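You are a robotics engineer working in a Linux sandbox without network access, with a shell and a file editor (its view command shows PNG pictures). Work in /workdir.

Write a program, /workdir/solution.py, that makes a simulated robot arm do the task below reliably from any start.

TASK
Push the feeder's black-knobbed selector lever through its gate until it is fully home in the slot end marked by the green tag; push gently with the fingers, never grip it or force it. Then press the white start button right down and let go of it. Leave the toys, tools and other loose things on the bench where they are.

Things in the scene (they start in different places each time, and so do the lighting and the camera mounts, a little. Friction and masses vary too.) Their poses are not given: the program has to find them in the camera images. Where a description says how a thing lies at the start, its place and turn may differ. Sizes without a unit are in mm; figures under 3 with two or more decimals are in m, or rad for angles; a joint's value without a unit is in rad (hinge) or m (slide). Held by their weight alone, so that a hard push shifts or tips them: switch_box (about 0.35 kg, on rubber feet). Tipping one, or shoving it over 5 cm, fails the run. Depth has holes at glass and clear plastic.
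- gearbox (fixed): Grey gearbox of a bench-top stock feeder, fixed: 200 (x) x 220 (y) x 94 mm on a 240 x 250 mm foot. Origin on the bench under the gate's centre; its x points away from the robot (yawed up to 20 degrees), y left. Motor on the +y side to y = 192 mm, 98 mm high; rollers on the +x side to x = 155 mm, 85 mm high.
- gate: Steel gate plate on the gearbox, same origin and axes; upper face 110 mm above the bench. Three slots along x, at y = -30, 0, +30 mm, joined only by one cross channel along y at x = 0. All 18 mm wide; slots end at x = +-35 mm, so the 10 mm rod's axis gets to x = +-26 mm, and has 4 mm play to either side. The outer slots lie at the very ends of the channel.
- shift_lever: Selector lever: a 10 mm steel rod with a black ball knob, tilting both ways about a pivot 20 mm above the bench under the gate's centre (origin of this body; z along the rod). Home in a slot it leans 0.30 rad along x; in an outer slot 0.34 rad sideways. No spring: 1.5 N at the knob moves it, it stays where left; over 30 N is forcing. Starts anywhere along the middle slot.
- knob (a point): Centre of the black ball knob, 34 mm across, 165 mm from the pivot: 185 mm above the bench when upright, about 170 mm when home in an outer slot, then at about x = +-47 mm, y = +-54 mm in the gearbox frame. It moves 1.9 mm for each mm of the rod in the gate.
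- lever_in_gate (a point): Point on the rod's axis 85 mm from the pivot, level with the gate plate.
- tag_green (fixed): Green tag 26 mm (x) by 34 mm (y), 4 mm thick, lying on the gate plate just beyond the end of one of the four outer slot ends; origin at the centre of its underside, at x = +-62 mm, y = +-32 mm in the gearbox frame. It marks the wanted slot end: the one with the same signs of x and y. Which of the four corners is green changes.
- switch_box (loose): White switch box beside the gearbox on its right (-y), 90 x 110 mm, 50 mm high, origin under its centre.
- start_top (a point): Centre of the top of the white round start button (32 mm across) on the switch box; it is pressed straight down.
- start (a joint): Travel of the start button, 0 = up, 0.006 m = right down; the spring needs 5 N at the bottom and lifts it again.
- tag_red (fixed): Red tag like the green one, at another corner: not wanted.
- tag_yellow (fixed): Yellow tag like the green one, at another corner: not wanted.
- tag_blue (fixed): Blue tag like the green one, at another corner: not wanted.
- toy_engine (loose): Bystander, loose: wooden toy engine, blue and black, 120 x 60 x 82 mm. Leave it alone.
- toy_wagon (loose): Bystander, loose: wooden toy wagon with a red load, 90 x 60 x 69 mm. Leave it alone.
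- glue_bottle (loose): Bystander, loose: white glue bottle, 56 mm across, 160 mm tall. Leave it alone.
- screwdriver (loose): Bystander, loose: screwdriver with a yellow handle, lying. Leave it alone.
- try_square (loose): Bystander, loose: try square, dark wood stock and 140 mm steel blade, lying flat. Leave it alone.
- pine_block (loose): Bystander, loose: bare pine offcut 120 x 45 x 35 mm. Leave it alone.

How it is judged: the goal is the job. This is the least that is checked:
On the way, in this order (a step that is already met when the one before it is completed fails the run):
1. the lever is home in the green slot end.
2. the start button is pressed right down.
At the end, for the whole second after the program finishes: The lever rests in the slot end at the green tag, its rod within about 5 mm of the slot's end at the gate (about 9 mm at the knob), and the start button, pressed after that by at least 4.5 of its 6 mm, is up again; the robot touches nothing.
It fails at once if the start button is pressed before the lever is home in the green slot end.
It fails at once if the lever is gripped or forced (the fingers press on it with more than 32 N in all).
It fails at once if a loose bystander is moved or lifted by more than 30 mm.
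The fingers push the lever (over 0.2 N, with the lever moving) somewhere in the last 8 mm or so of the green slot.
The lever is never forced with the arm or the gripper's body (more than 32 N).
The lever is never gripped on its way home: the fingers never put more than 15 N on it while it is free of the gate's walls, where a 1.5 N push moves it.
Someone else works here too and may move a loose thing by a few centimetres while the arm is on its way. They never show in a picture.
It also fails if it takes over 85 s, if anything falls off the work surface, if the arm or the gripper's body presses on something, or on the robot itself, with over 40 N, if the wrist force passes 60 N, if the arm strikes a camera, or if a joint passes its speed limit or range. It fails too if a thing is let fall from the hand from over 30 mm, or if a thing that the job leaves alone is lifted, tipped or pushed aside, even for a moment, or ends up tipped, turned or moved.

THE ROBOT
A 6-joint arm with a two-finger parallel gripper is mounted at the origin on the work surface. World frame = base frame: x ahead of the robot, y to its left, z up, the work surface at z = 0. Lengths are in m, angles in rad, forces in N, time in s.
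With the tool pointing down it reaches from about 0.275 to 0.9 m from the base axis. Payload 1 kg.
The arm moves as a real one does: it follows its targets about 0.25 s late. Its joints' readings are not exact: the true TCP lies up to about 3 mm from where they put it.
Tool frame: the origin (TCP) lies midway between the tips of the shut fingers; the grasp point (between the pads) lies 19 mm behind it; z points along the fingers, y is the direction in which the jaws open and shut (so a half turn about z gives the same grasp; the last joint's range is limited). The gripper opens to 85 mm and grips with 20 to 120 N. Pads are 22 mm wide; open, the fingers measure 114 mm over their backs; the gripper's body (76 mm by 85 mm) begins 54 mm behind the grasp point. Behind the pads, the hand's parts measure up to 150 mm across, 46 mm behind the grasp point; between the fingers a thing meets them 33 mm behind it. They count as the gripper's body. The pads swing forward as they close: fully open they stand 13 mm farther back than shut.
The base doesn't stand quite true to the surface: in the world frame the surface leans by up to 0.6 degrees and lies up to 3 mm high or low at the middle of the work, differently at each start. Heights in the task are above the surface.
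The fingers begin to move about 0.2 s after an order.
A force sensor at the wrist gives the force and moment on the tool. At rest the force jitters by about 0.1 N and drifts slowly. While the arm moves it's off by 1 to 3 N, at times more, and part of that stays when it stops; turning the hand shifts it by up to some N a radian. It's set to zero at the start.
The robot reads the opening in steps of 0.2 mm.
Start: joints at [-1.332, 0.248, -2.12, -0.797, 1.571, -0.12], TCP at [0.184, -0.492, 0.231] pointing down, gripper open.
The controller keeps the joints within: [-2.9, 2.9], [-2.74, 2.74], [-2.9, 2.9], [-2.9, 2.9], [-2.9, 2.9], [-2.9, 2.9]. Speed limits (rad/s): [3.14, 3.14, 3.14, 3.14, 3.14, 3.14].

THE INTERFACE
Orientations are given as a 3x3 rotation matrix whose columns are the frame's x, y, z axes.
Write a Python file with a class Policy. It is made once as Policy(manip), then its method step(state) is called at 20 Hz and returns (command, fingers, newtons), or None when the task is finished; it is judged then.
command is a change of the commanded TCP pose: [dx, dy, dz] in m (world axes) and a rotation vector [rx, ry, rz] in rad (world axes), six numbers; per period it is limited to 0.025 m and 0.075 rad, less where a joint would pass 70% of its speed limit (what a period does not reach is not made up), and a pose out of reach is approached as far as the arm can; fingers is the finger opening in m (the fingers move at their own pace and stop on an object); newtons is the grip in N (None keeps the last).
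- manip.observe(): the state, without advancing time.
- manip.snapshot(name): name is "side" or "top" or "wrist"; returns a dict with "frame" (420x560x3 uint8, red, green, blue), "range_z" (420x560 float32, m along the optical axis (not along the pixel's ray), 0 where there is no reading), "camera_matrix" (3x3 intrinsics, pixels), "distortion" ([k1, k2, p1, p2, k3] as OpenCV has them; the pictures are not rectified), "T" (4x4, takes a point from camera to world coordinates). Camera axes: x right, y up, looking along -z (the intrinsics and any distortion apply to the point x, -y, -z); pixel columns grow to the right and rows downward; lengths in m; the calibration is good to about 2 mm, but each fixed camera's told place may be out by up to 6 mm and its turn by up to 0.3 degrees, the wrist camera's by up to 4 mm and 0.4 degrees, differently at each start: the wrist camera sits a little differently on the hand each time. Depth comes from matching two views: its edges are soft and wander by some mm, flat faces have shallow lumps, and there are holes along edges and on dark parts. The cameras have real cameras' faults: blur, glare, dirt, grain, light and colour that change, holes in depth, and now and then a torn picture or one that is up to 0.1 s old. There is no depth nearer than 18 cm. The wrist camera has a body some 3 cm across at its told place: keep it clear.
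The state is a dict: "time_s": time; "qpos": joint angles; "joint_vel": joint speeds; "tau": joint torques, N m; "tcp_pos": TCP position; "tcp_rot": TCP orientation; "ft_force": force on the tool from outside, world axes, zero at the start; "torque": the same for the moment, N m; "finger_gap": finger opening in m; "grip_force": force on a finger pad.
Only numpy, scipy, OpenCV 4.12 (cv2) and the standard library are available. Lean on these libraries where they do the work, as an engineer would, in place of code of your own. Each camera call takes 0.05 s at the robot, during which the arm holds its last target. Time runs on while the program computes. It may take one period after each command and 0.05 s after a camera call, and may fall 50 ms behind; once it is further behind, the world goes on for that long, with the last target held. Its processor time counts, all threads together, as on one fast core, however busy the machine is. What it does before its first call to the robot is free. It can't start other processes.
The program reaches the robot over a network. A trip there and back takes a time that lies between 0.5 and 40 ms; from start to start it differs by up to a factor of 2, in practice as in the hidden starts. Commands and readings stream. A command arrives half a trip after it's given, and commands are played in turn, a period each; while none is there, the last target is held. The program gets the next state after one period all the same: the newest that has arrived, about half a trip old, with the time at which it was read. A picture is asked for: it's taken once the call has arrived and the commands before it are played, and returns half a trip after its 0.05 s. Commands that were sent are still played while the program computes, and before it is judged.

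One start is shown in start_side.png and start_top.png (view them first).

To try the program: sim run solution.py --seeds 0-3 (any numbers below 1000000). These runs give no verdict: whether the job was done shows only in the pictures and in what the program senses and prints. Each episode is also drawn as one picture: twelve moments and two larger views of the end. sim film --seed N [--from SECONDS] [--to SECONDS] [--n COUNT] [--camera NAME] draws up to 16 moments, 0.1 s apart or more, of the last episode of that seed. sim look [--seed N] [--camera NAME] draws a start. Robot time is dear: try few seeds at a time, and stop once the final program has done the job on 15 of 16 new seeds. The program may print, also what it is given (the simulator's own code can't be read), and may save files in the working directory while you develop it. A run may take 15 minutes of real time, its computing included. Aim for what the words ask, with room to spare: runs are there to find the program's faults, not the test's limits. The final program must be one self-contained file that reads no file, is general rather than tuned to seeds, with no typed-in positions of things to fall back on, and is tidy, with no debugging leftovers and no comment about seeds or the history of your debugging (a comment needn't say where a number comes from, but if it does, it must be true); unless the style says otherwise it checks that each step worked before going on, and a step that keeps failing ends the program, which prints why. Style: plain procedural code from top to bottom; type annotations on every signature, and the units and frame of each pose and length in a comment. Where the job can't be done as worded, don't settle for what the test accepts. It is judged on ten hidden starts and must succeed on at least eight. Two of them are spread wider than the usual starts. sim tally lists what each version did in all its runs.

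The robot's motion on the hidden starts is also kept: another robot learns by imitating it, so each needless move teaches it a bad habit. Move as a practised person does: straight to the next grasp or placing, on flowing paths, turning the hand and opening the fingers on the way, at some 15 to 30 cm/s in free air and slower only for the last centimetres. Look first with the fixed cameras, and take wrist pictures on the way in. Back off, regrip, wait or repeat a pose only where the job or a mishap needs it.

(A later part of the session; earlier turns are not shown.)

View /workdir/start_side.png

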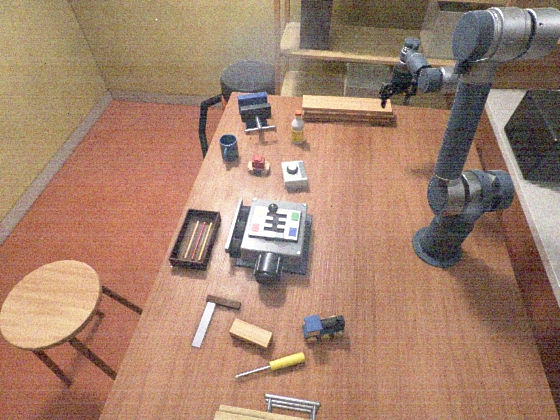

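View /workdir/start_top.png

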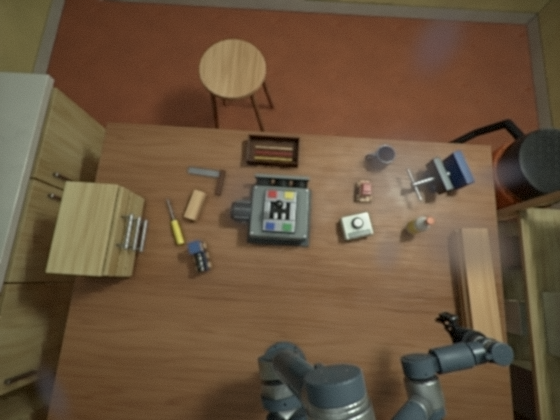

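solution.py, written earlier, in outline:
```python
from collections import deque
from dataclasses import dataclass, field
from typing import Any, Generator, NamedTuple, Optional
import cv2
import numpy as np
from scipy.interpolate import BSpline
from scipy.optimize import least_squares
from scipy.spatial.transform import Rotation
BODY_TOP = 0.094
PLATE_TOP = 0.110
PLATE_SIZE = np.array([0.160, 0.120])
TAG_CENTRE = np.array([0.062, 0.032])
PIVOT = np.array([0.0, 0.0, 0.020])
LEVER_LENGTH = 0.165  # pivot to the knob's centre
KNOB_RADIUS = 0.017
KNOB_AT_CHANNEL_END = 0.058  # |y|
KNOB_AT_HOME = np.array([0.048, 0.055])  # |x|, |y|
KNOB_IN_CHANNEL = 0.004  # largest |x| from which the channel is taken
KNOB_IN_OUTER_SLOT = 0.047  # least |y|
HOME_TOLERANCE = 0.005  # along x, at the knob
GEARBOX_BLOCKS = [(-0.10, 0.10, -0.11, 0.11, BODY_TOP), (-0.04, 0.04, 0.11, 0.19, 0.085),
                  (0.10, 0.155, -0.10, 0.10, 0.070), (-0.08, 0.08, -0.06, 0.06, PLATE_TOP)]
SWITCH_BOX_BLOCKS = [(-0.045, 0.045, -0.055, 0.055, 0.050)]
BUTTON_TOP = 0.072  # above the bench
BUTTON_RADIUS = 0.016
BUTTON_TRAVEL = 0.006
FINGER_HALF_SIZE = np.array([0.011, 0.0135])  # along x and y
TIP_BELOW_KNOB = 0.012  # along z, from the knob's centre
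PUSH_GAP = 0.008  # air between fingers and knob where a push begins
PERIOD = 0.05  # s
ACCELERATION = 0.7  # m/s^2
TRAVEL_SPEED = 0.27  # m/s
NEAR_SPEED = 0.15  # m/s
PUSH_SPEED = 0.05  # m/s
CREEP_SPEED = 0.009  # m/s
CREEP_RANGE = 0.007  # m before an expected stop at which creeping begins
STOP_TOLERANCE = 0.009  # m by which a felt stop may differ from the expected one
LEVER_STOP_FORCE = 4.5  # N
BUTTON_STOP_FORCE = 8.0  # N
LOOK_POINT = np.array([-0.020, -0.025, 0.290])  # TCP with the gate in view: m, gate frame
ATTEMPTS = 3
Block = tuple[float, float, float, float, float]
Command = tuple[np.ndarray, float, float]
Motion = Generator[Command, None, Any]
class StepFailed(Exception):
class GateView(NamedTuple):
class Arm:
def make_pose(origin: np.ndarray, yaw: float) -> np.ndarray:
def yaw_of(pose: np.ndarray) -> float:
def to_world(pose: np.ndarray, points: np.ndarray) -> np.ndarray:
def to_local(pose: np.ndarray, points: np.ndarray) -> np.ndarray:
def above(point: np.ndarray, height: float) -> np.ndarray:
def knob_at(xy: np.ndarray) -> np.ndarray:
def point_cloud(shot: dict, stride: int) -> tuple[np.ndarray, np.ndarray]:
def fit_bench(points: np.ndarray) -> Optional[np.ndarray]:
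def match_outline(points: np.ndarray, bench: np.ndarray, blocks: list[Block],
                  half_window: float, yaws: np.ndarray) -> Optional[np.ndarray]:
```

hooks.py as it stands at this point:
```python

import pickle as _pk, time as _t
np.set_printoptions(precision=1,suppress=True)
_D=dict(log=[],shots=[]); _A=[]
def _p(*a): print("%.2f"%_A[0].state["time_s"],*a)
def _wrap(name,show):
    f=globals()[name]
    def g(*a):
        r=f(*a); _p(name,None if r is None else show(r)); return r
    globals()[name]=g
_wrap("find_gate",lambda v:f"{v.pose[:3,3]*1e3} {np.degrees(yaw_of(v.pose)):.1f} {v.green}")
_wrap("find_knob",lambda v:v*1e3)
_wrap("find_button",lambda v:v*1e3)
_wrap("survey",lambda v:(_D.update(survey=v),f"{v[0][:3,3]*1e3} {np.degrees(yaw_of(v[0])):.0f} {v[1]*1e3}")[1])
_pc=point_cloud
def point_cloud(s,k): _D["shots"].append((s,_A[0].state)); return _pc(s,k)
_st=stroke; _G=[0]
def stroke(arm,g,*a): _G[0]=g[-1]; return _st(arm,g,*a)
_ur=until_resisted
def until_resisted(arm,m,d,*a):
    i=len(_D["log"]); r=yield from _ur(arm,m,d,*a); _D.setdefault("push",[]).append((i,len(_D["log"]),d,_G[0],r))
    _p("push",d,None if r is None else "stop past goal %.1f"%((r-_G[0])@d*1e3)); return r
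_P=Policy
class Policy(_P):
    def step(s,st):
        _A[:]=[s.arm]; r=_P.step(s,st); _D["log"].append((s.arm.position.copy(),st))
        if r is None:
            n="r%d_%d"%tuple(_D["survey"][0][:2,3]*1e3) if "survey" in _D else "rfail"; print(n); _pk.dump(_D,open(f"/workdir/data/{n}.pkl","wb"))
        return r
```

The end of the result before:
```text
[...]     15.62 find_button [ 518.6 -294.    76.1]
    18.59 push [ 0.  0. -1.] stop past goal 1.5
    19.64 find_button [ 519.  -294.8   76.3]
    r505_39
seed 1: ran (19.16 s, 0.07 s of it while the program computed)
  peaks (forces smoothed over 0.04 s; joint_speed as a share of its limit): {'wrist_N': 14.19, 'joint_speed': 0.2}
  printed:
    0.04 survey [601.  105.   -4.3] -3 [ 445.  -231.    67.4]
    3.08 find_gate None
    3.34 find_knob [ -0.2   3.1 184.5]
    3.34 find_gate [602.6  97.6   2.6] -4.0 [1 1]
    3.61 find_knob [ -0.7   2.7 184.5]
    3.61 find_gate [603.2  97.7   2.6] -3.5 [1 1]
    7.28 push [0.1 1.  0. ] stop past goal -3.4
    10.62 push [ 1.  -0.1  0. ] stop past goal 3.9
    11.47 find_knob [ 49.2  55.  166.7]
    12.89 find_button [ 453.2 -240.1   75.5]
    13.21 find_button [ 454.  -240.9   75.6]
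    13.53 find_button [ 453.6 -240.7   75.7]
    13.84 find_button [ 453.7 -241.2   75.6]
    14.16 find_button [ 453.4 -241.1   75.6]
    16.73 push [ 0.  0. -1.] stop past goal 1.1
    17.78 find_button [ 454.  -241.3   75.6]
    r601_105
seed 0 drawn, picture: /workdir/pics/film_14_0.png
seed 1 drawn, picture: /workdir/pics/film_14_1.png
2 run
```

```bash
cd /workdir; cat > plot.py <<'E'
import sys,pickle,numpy as np,cv2
out=[]
for n in sys.argv[1:]:
    d=pickle.load(open(f"data/{n}.pkl","rb")); L=d["log"]
    t=np.array([s["time_s"] for _,s in L]);P=np.array([s["tcp_pos"] for _,s in L]);F=np.array([s["ft_force"] for _,s in L])
    im=np.full((480,1900,3),255,np.uint8); X=t*60
    def pl(x,y,c): cv2.polylines(im,[np.c_[x,y].astype(np.int32)],False,c,1,cv2.LINE_AA)
    for f in range(-15,16,5): pl([0,1400],[140-f*8]*2,(220,)*3)
    for v in range(4): pl([0,1400],[470-v*55]*2,(220,)*3)
    for k in range(23): cv2.putText(im,str(k),(k*60,12),0,.4,(0,0,0))
    for k,c in enumerate([(0,0,255),(0,160,0),(255,0,0)]): pl(X,140-F[:,k]*8,c)
    pl(X[1:],470-np.linalg.norm(np.diff(P,axis=0),axis=1)/np.maximum(np.diff(t),1e-3)*550,(0,0,0))
    for s,st in d["shots"]: cv2.circle(im,(int(st["time_s"]*60),290),2,(0,0,255),-1)
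    Q=(P-d["survey"][0][:3,3])*1000
    pl(1500-Q[:,1],110-Q[:,0],(0,0,0)); pl(1500-Q[:,1],530-Q[:,2],(255,0,0)); out.append(im)
cv2.imwrite("a.png",np.vstack(out))
E
python3 plot.py r505_39 r601_105
cat > t.py <<'E'
import pickle,numpy as np,cv2
rows=[]
for n in ("r505_39","r601_105"):
    d=pickle.load(open(f"data/{n}.pkl","rb")); rows.append(np.hstack([s["frame"][...,::-1] for s,_ in d["shots"][1:6]]))
cv2.imwrite("b.png",cv2.resize(np.vstack(rows),None,fx=.7,fy=.7))
E
python3 t.py
```

View /workdir/a.png

View /workdir/b.png

```bash
cd /workdir; sim film --seed 0 --from 4.5 --to 19 --n 16 --camera wrist
```

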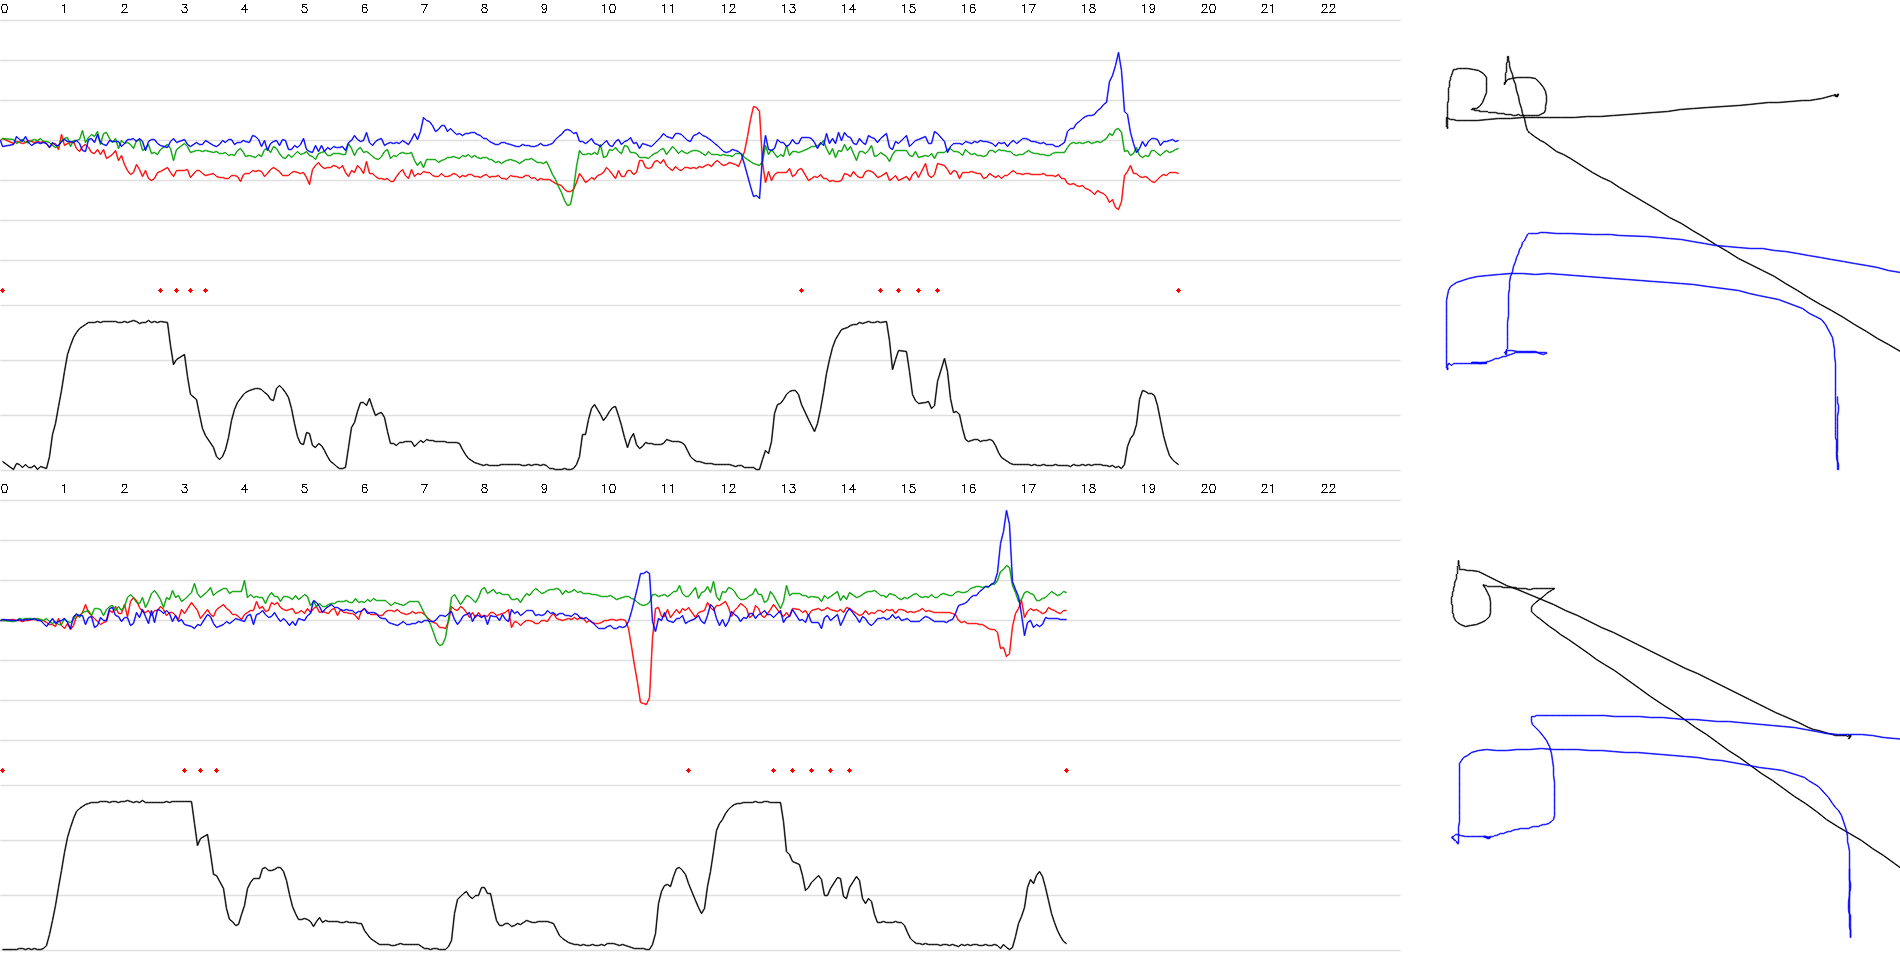

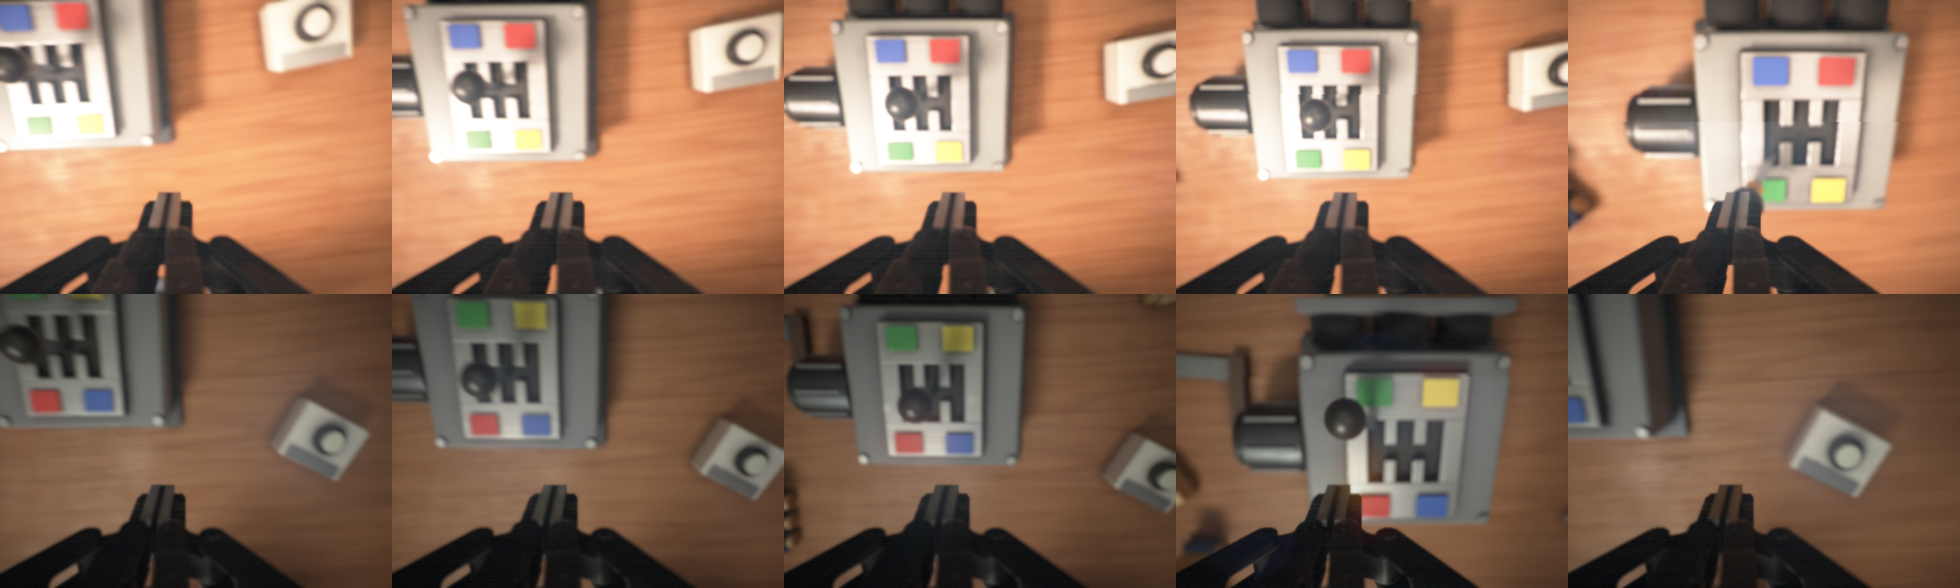

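```text
picture: /workdir/pics/part_0_0.png
```

View /workdir/pics/part_0_0.png

```bash
cd /workdir; cat > t.py <<'E'
import pickle,numpy as np,cv2
from solution import *
np.set_printoptions(precision=1,suppress=True)
for n in ("r505_39","r601_105"):
    d=pickle.load(open(f"data/{n}.pkl","rb"))
    i,j,dr,g,r=d["push"][-1]
    for p,s in d["log"][j-22:j+6]: print("%.2f"%s["time_s"],(p-g)*1e3,(s["tcp_pos"]-g)*1e3,s["ft_force"])
    v=find_gate(d["shots"][3][0],d["survey"][0])
    for s,_ in d["shots"][1:5]:
        P,C=point_cloud(s,2);P=to_local(v.pose,P);m=(abs(P[:,2]-.11)<.008)&(abs(P[:,:2])<PLATE_SIZE/2).all(1)
        print(np.median(C[m],0),[np.median(C[m&(abs(P[:,:2]-TAG_CENTRE*c)<(.01,.014)).all(1)],0) for c in ([1,1],[1,-1],[-1,1],[-1,-1])])
E
python3 t.py 2>/dev/null
```

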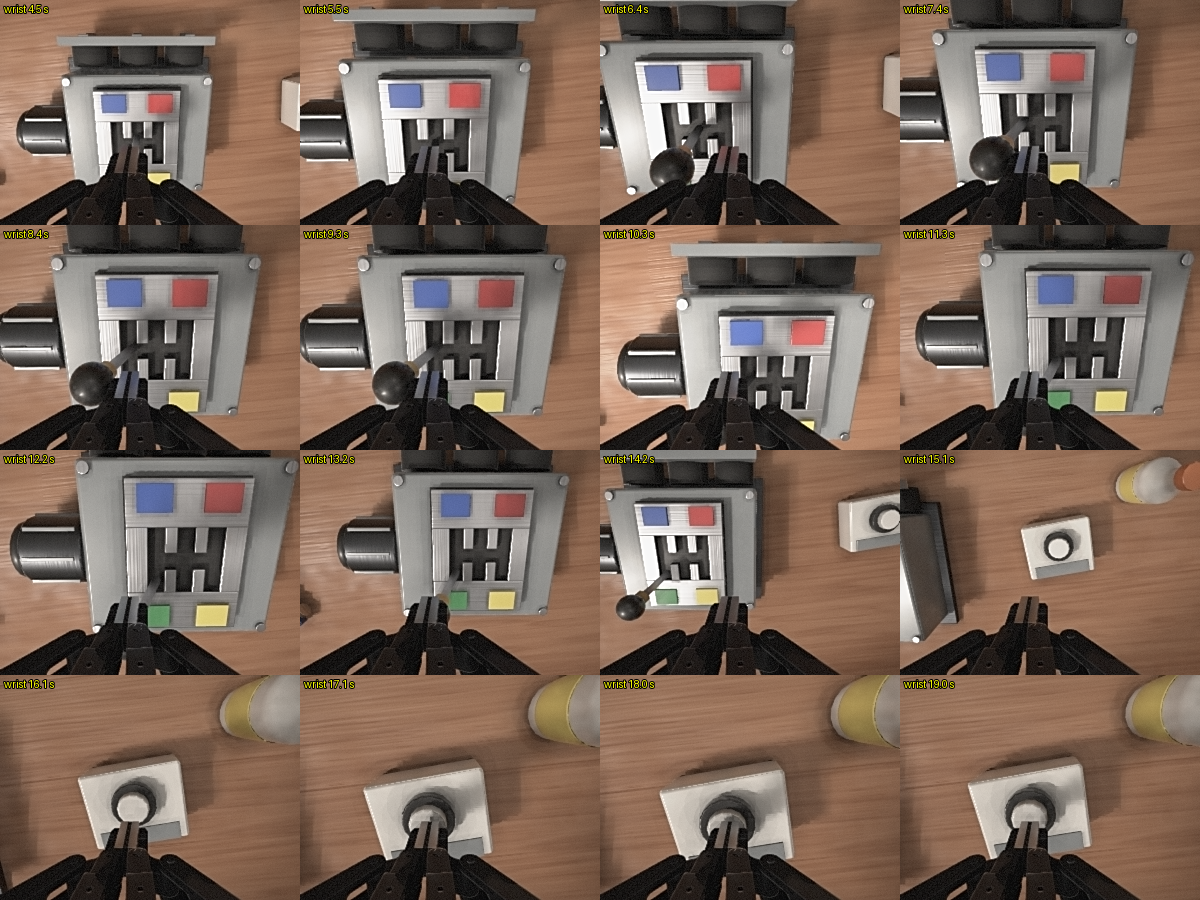

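```text
17.49 [ 0.   0.  -2.5] [ 1.2 -4.7  7.1] [-4.4 -2.  -0.6]
17.54 [ 0.   0.  -2.9] [ 1.2 -4.8  6.7] [-4.4 -1.7 -0.6]
17.59 [ 0.   0.  -3.4] [ 1.2 -4.8  6.2] [-4.6 -1.6 -0.8]
17.64 [ 0.   0.  -3.8] [ 1.2 -4.8  5.7] [-4.3 -1.6 -0.8]
17.69 [ 0.   0.  -4.3] [ 1.2 -4.8  5.3] [-4.8 -1.5 -0.6]
17.74 [ 0.   0.  -4.7] [ 1.2 -4.8  4.9] [-4.8 -1.5 -0.4]
17.79 [ 0.   0.  -5.2] [ 1.2 -4.8  4.5] [-5.4 -0.9  1. ]
17.84 [ 0.   0.  -5.6] [ 1.3 -4.8  4.2] [-5.6 -0.5  1.4]
17.89 [ 0.   0.  -6.1] [ 1.3 -4.8  3.7] [-5.4 -0.3  1.4]
17.94 [ 0.   0.  -6.5] [ 1.3 -4.8  3.3] [-5.6 -0.4  2. ]
17.99 [ 0.  0. -7.] [ 1.3 -4.9  2.9] [-5.8 -0.4  2.3]
18.04 [ 0.   0.  -7.4] [ 1.3 -4.8  2.4] [-5.7 -0.4  2.6]
18.09 [ 0.   0.  -7.9] [ 1.3 -4.8  2. ] [-6.1 -0.3  3. ]
18.14 [ 0.   0.  -8.3] [ 1.3 -4.8  1.5] [-6.2 -0.2  3.1]
18.19 [ 0.   0.  -8.8] [ 1.3 -4.8  1.1] [-6.5 -0.4  3. ]
18.24 [ 0.   0.  -9.2] [ 1.3 -4.8  0.6] [-6.8 -0.4  3.2]
18.29 [ 0.   0.  -9.7] [ 1.3 -4.8  0.2] [-6.3 -0.1  3.7]
18.34 [  0.    0.  -10.1] [ 1.3 -4.8 -0.3] [-6.6 -0.3  4. ]
18.39 [  0.    0.  -10.6] [ 1.3 -4.8 -0.7] [-6.7 -0.   4.4]
18.44 [  0.   0. -11.] [ 1.3 -4.9 -1.2] [-7.   0.2  4.7]
18.49 [  0.    0.  -11.5] [ 1.4 -4.9 -1.4] [-7.8  0.8  7.3]
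18.54 [ 0.   0.  -0.5] [ 1.8 -5.2 -1.5] [-7.5  0.6  8.1]
18.59 [-0.   0.   1.3] [ 1.9 -5.3 -1.5] [-8.5  1.3  9.3]
18.64 [ 0.  -0.   4.8] [ 2.2 -5.4 -1.5] [-8.7  1.5 10.9]
18.69 [ 0.  0. 10.] [ 2.2 -5.5 -1.4] [-7.7  0.9  8.6]
18.74 [ 0.  0. 17.] [ 2.1 -5.3 -1. ] [-4.4 -1.5  3.6]
18.79 [ 0.   0.  24.5] [ 2.1 -5.4  1.1] [-4.  -1.3  3.2]
18.84 [-0.  0. 32.] [ 2.  -5.3  3.9] [-3.1 -2.   0.9]
[240. 225. 199.] [array([107., 122., 179.]), array([242., 100.,  90.]), array([228., 244., 204.]), array([255., 254., 198.])]
[247. 235. 210.] [array([128., 142., 206.]), array([248., 108.,  97.]), array([218., 240., 193.]), array([255., 254., 171.])]
[246. 233. 216.] [array([139., 154., 220.]), array([251., 114., 103.]), array([200., 237., 181.]), array([255., 254., 168.])]
[244. 229. 213.] [array([145., 160., 224.]), array([252., 116., 105.]), array([191., 235., 175.]), array([255., 254., 161.])]
15.63 [0.  0.  1.1] [ 1.2 -4.4  7.9] [ 0.9  2.9 -0.1]
15.68 [0.  0.  0.7] [ 1.2 -4.4  7.4] [ 0.9  3.2 -0.2]
15.73 [0.  0.  0.2] [ 1.2 -4.3  6.9] [ 1.   3.3 -0.2]
15.78 [ 0.   0.  -0.2] [ 1.1 -4.3  6.4] [ 0.9  3.2 -0.3]
15.83 [ 0.   0.  -0.7] [ 1.1 -4.3  6. ] [ 0.9  3.1 -0.1]
15.88 [ 0.   0.  -1.1] [ 1.2 -4.3  5.5] [0.8 3.1 0.1]
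15.93 [ 0.   0.  -1.6] [ 1.2 -4.3  5.1] [0.6 3.4 0.8]
15.98 [ 0.  0. -2.] [ 1.2 -4.4  4.8] [-0.   3.6  1.8]
16.03 [ 0.   0.  -2.5] [ 1.2 -4.3  4.3] [-0.3  3.5  1.9]
16.08 [ 0.   0.  -2.9] [ 1.2 -4.4  3.9] [-0.2  3.4  2.1]
16.13 [ 0.   0.  -3.4] [ 1.2 -4.4  3.5] [-0.4  3.6  2.3]
16.18 [ 0.   0.  -3.8] [ 1.2 -4.4  3. ] [-0.5  4.   2.8]
16.23 [ 0.   0.  -4.3] [ 1.2 -4.4  2.6] [-0.5  4.   3. ]
16.28 [ 0.   0.  -4.7] [ 1.2 -4.4  2.1] [-0.5  4.2  3.1]
16.33 [ 0.   0.  -5.2] [ 1.2 -4.4  1.7] [-0.5  4.2  3.6]
16.38 [ 0.   0.  -5.6] [ 1.2 -4.4  1.2] [-0.6  4.1  3.8]
16.43 [ 0.   0.  -6.1] [ 1.2 -4.4  0.7] [-0.8  4.2  4.1]
16.48 [ 0.   0.  -6.5] [ 1.2 -4.4  0.3] [-1.1  4.1  4.1]
16.53 [ 0.  0. -7.] [ 1.2 -4.4 -0.1] [-1.1  4.5  4.4]
16.58 [ 0.   0.  -7.4] [ 1.2 -4.4 -0.6] [-1.2  4.5  4.7]
16.63 [ 0.   0.  -7.9] [ 1.2 -4.5 -1. ] [-1.6  5.   6. ]
16.68 [ 0.   0.  -0.1] [ 1.3 -4.5 -1.1] [-3.6  6.1  9.5]
16.73 [0.  0.  1.6] [ 1.6 -4.7 -1.1] [-3.4  6.3 11.1]
16.78 [0.  0.  5.1] [ 1.9 -4.9 -1.2] [-4.6  6.8 13.6]
16.83 [ 0.   0.  10.4] [ 1.9 -4.9 -1.1] [-4.2  6.6 12. ]
16.88 [ 0.   0.  17.4] [ 1.7 -4.8 -1. ] [-0.8  4.3  4.9]
16.93 [ 0.   0.  24.9] [ 1.7 -4.7  0.3] [0.9 3.4 3.8]
16.98 [ 0.   0.  32.4] [ 1.7 -4.7  2.7] [1.4 2.3 3. ]
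[103.  96.  93.] [array([47., 84., 48.]), array([100.,  93.,  44.]), array([162.,  67.,  61.]), array([ 75.,  96., 145.])]
[116. 112. 104.] [array([ 56., 101.,  59.]), array([121., 113.,  53.]), array([178.,  90.,  87.]), array([ 95., 111., 157.])]
[124. 118. 112.] [array([ 61., 109.,  64.]), array([125., 117.,  55.]), array([187.,  98.,  93.]), array([ 96., 111., 156.])]
[147. 143. 132.] [array([ 67.5, 111. ,  73. ]), array([214., 192., 105.]), array([193.,  90.,  80.]), array([ 73.,  97., 152.])]
```

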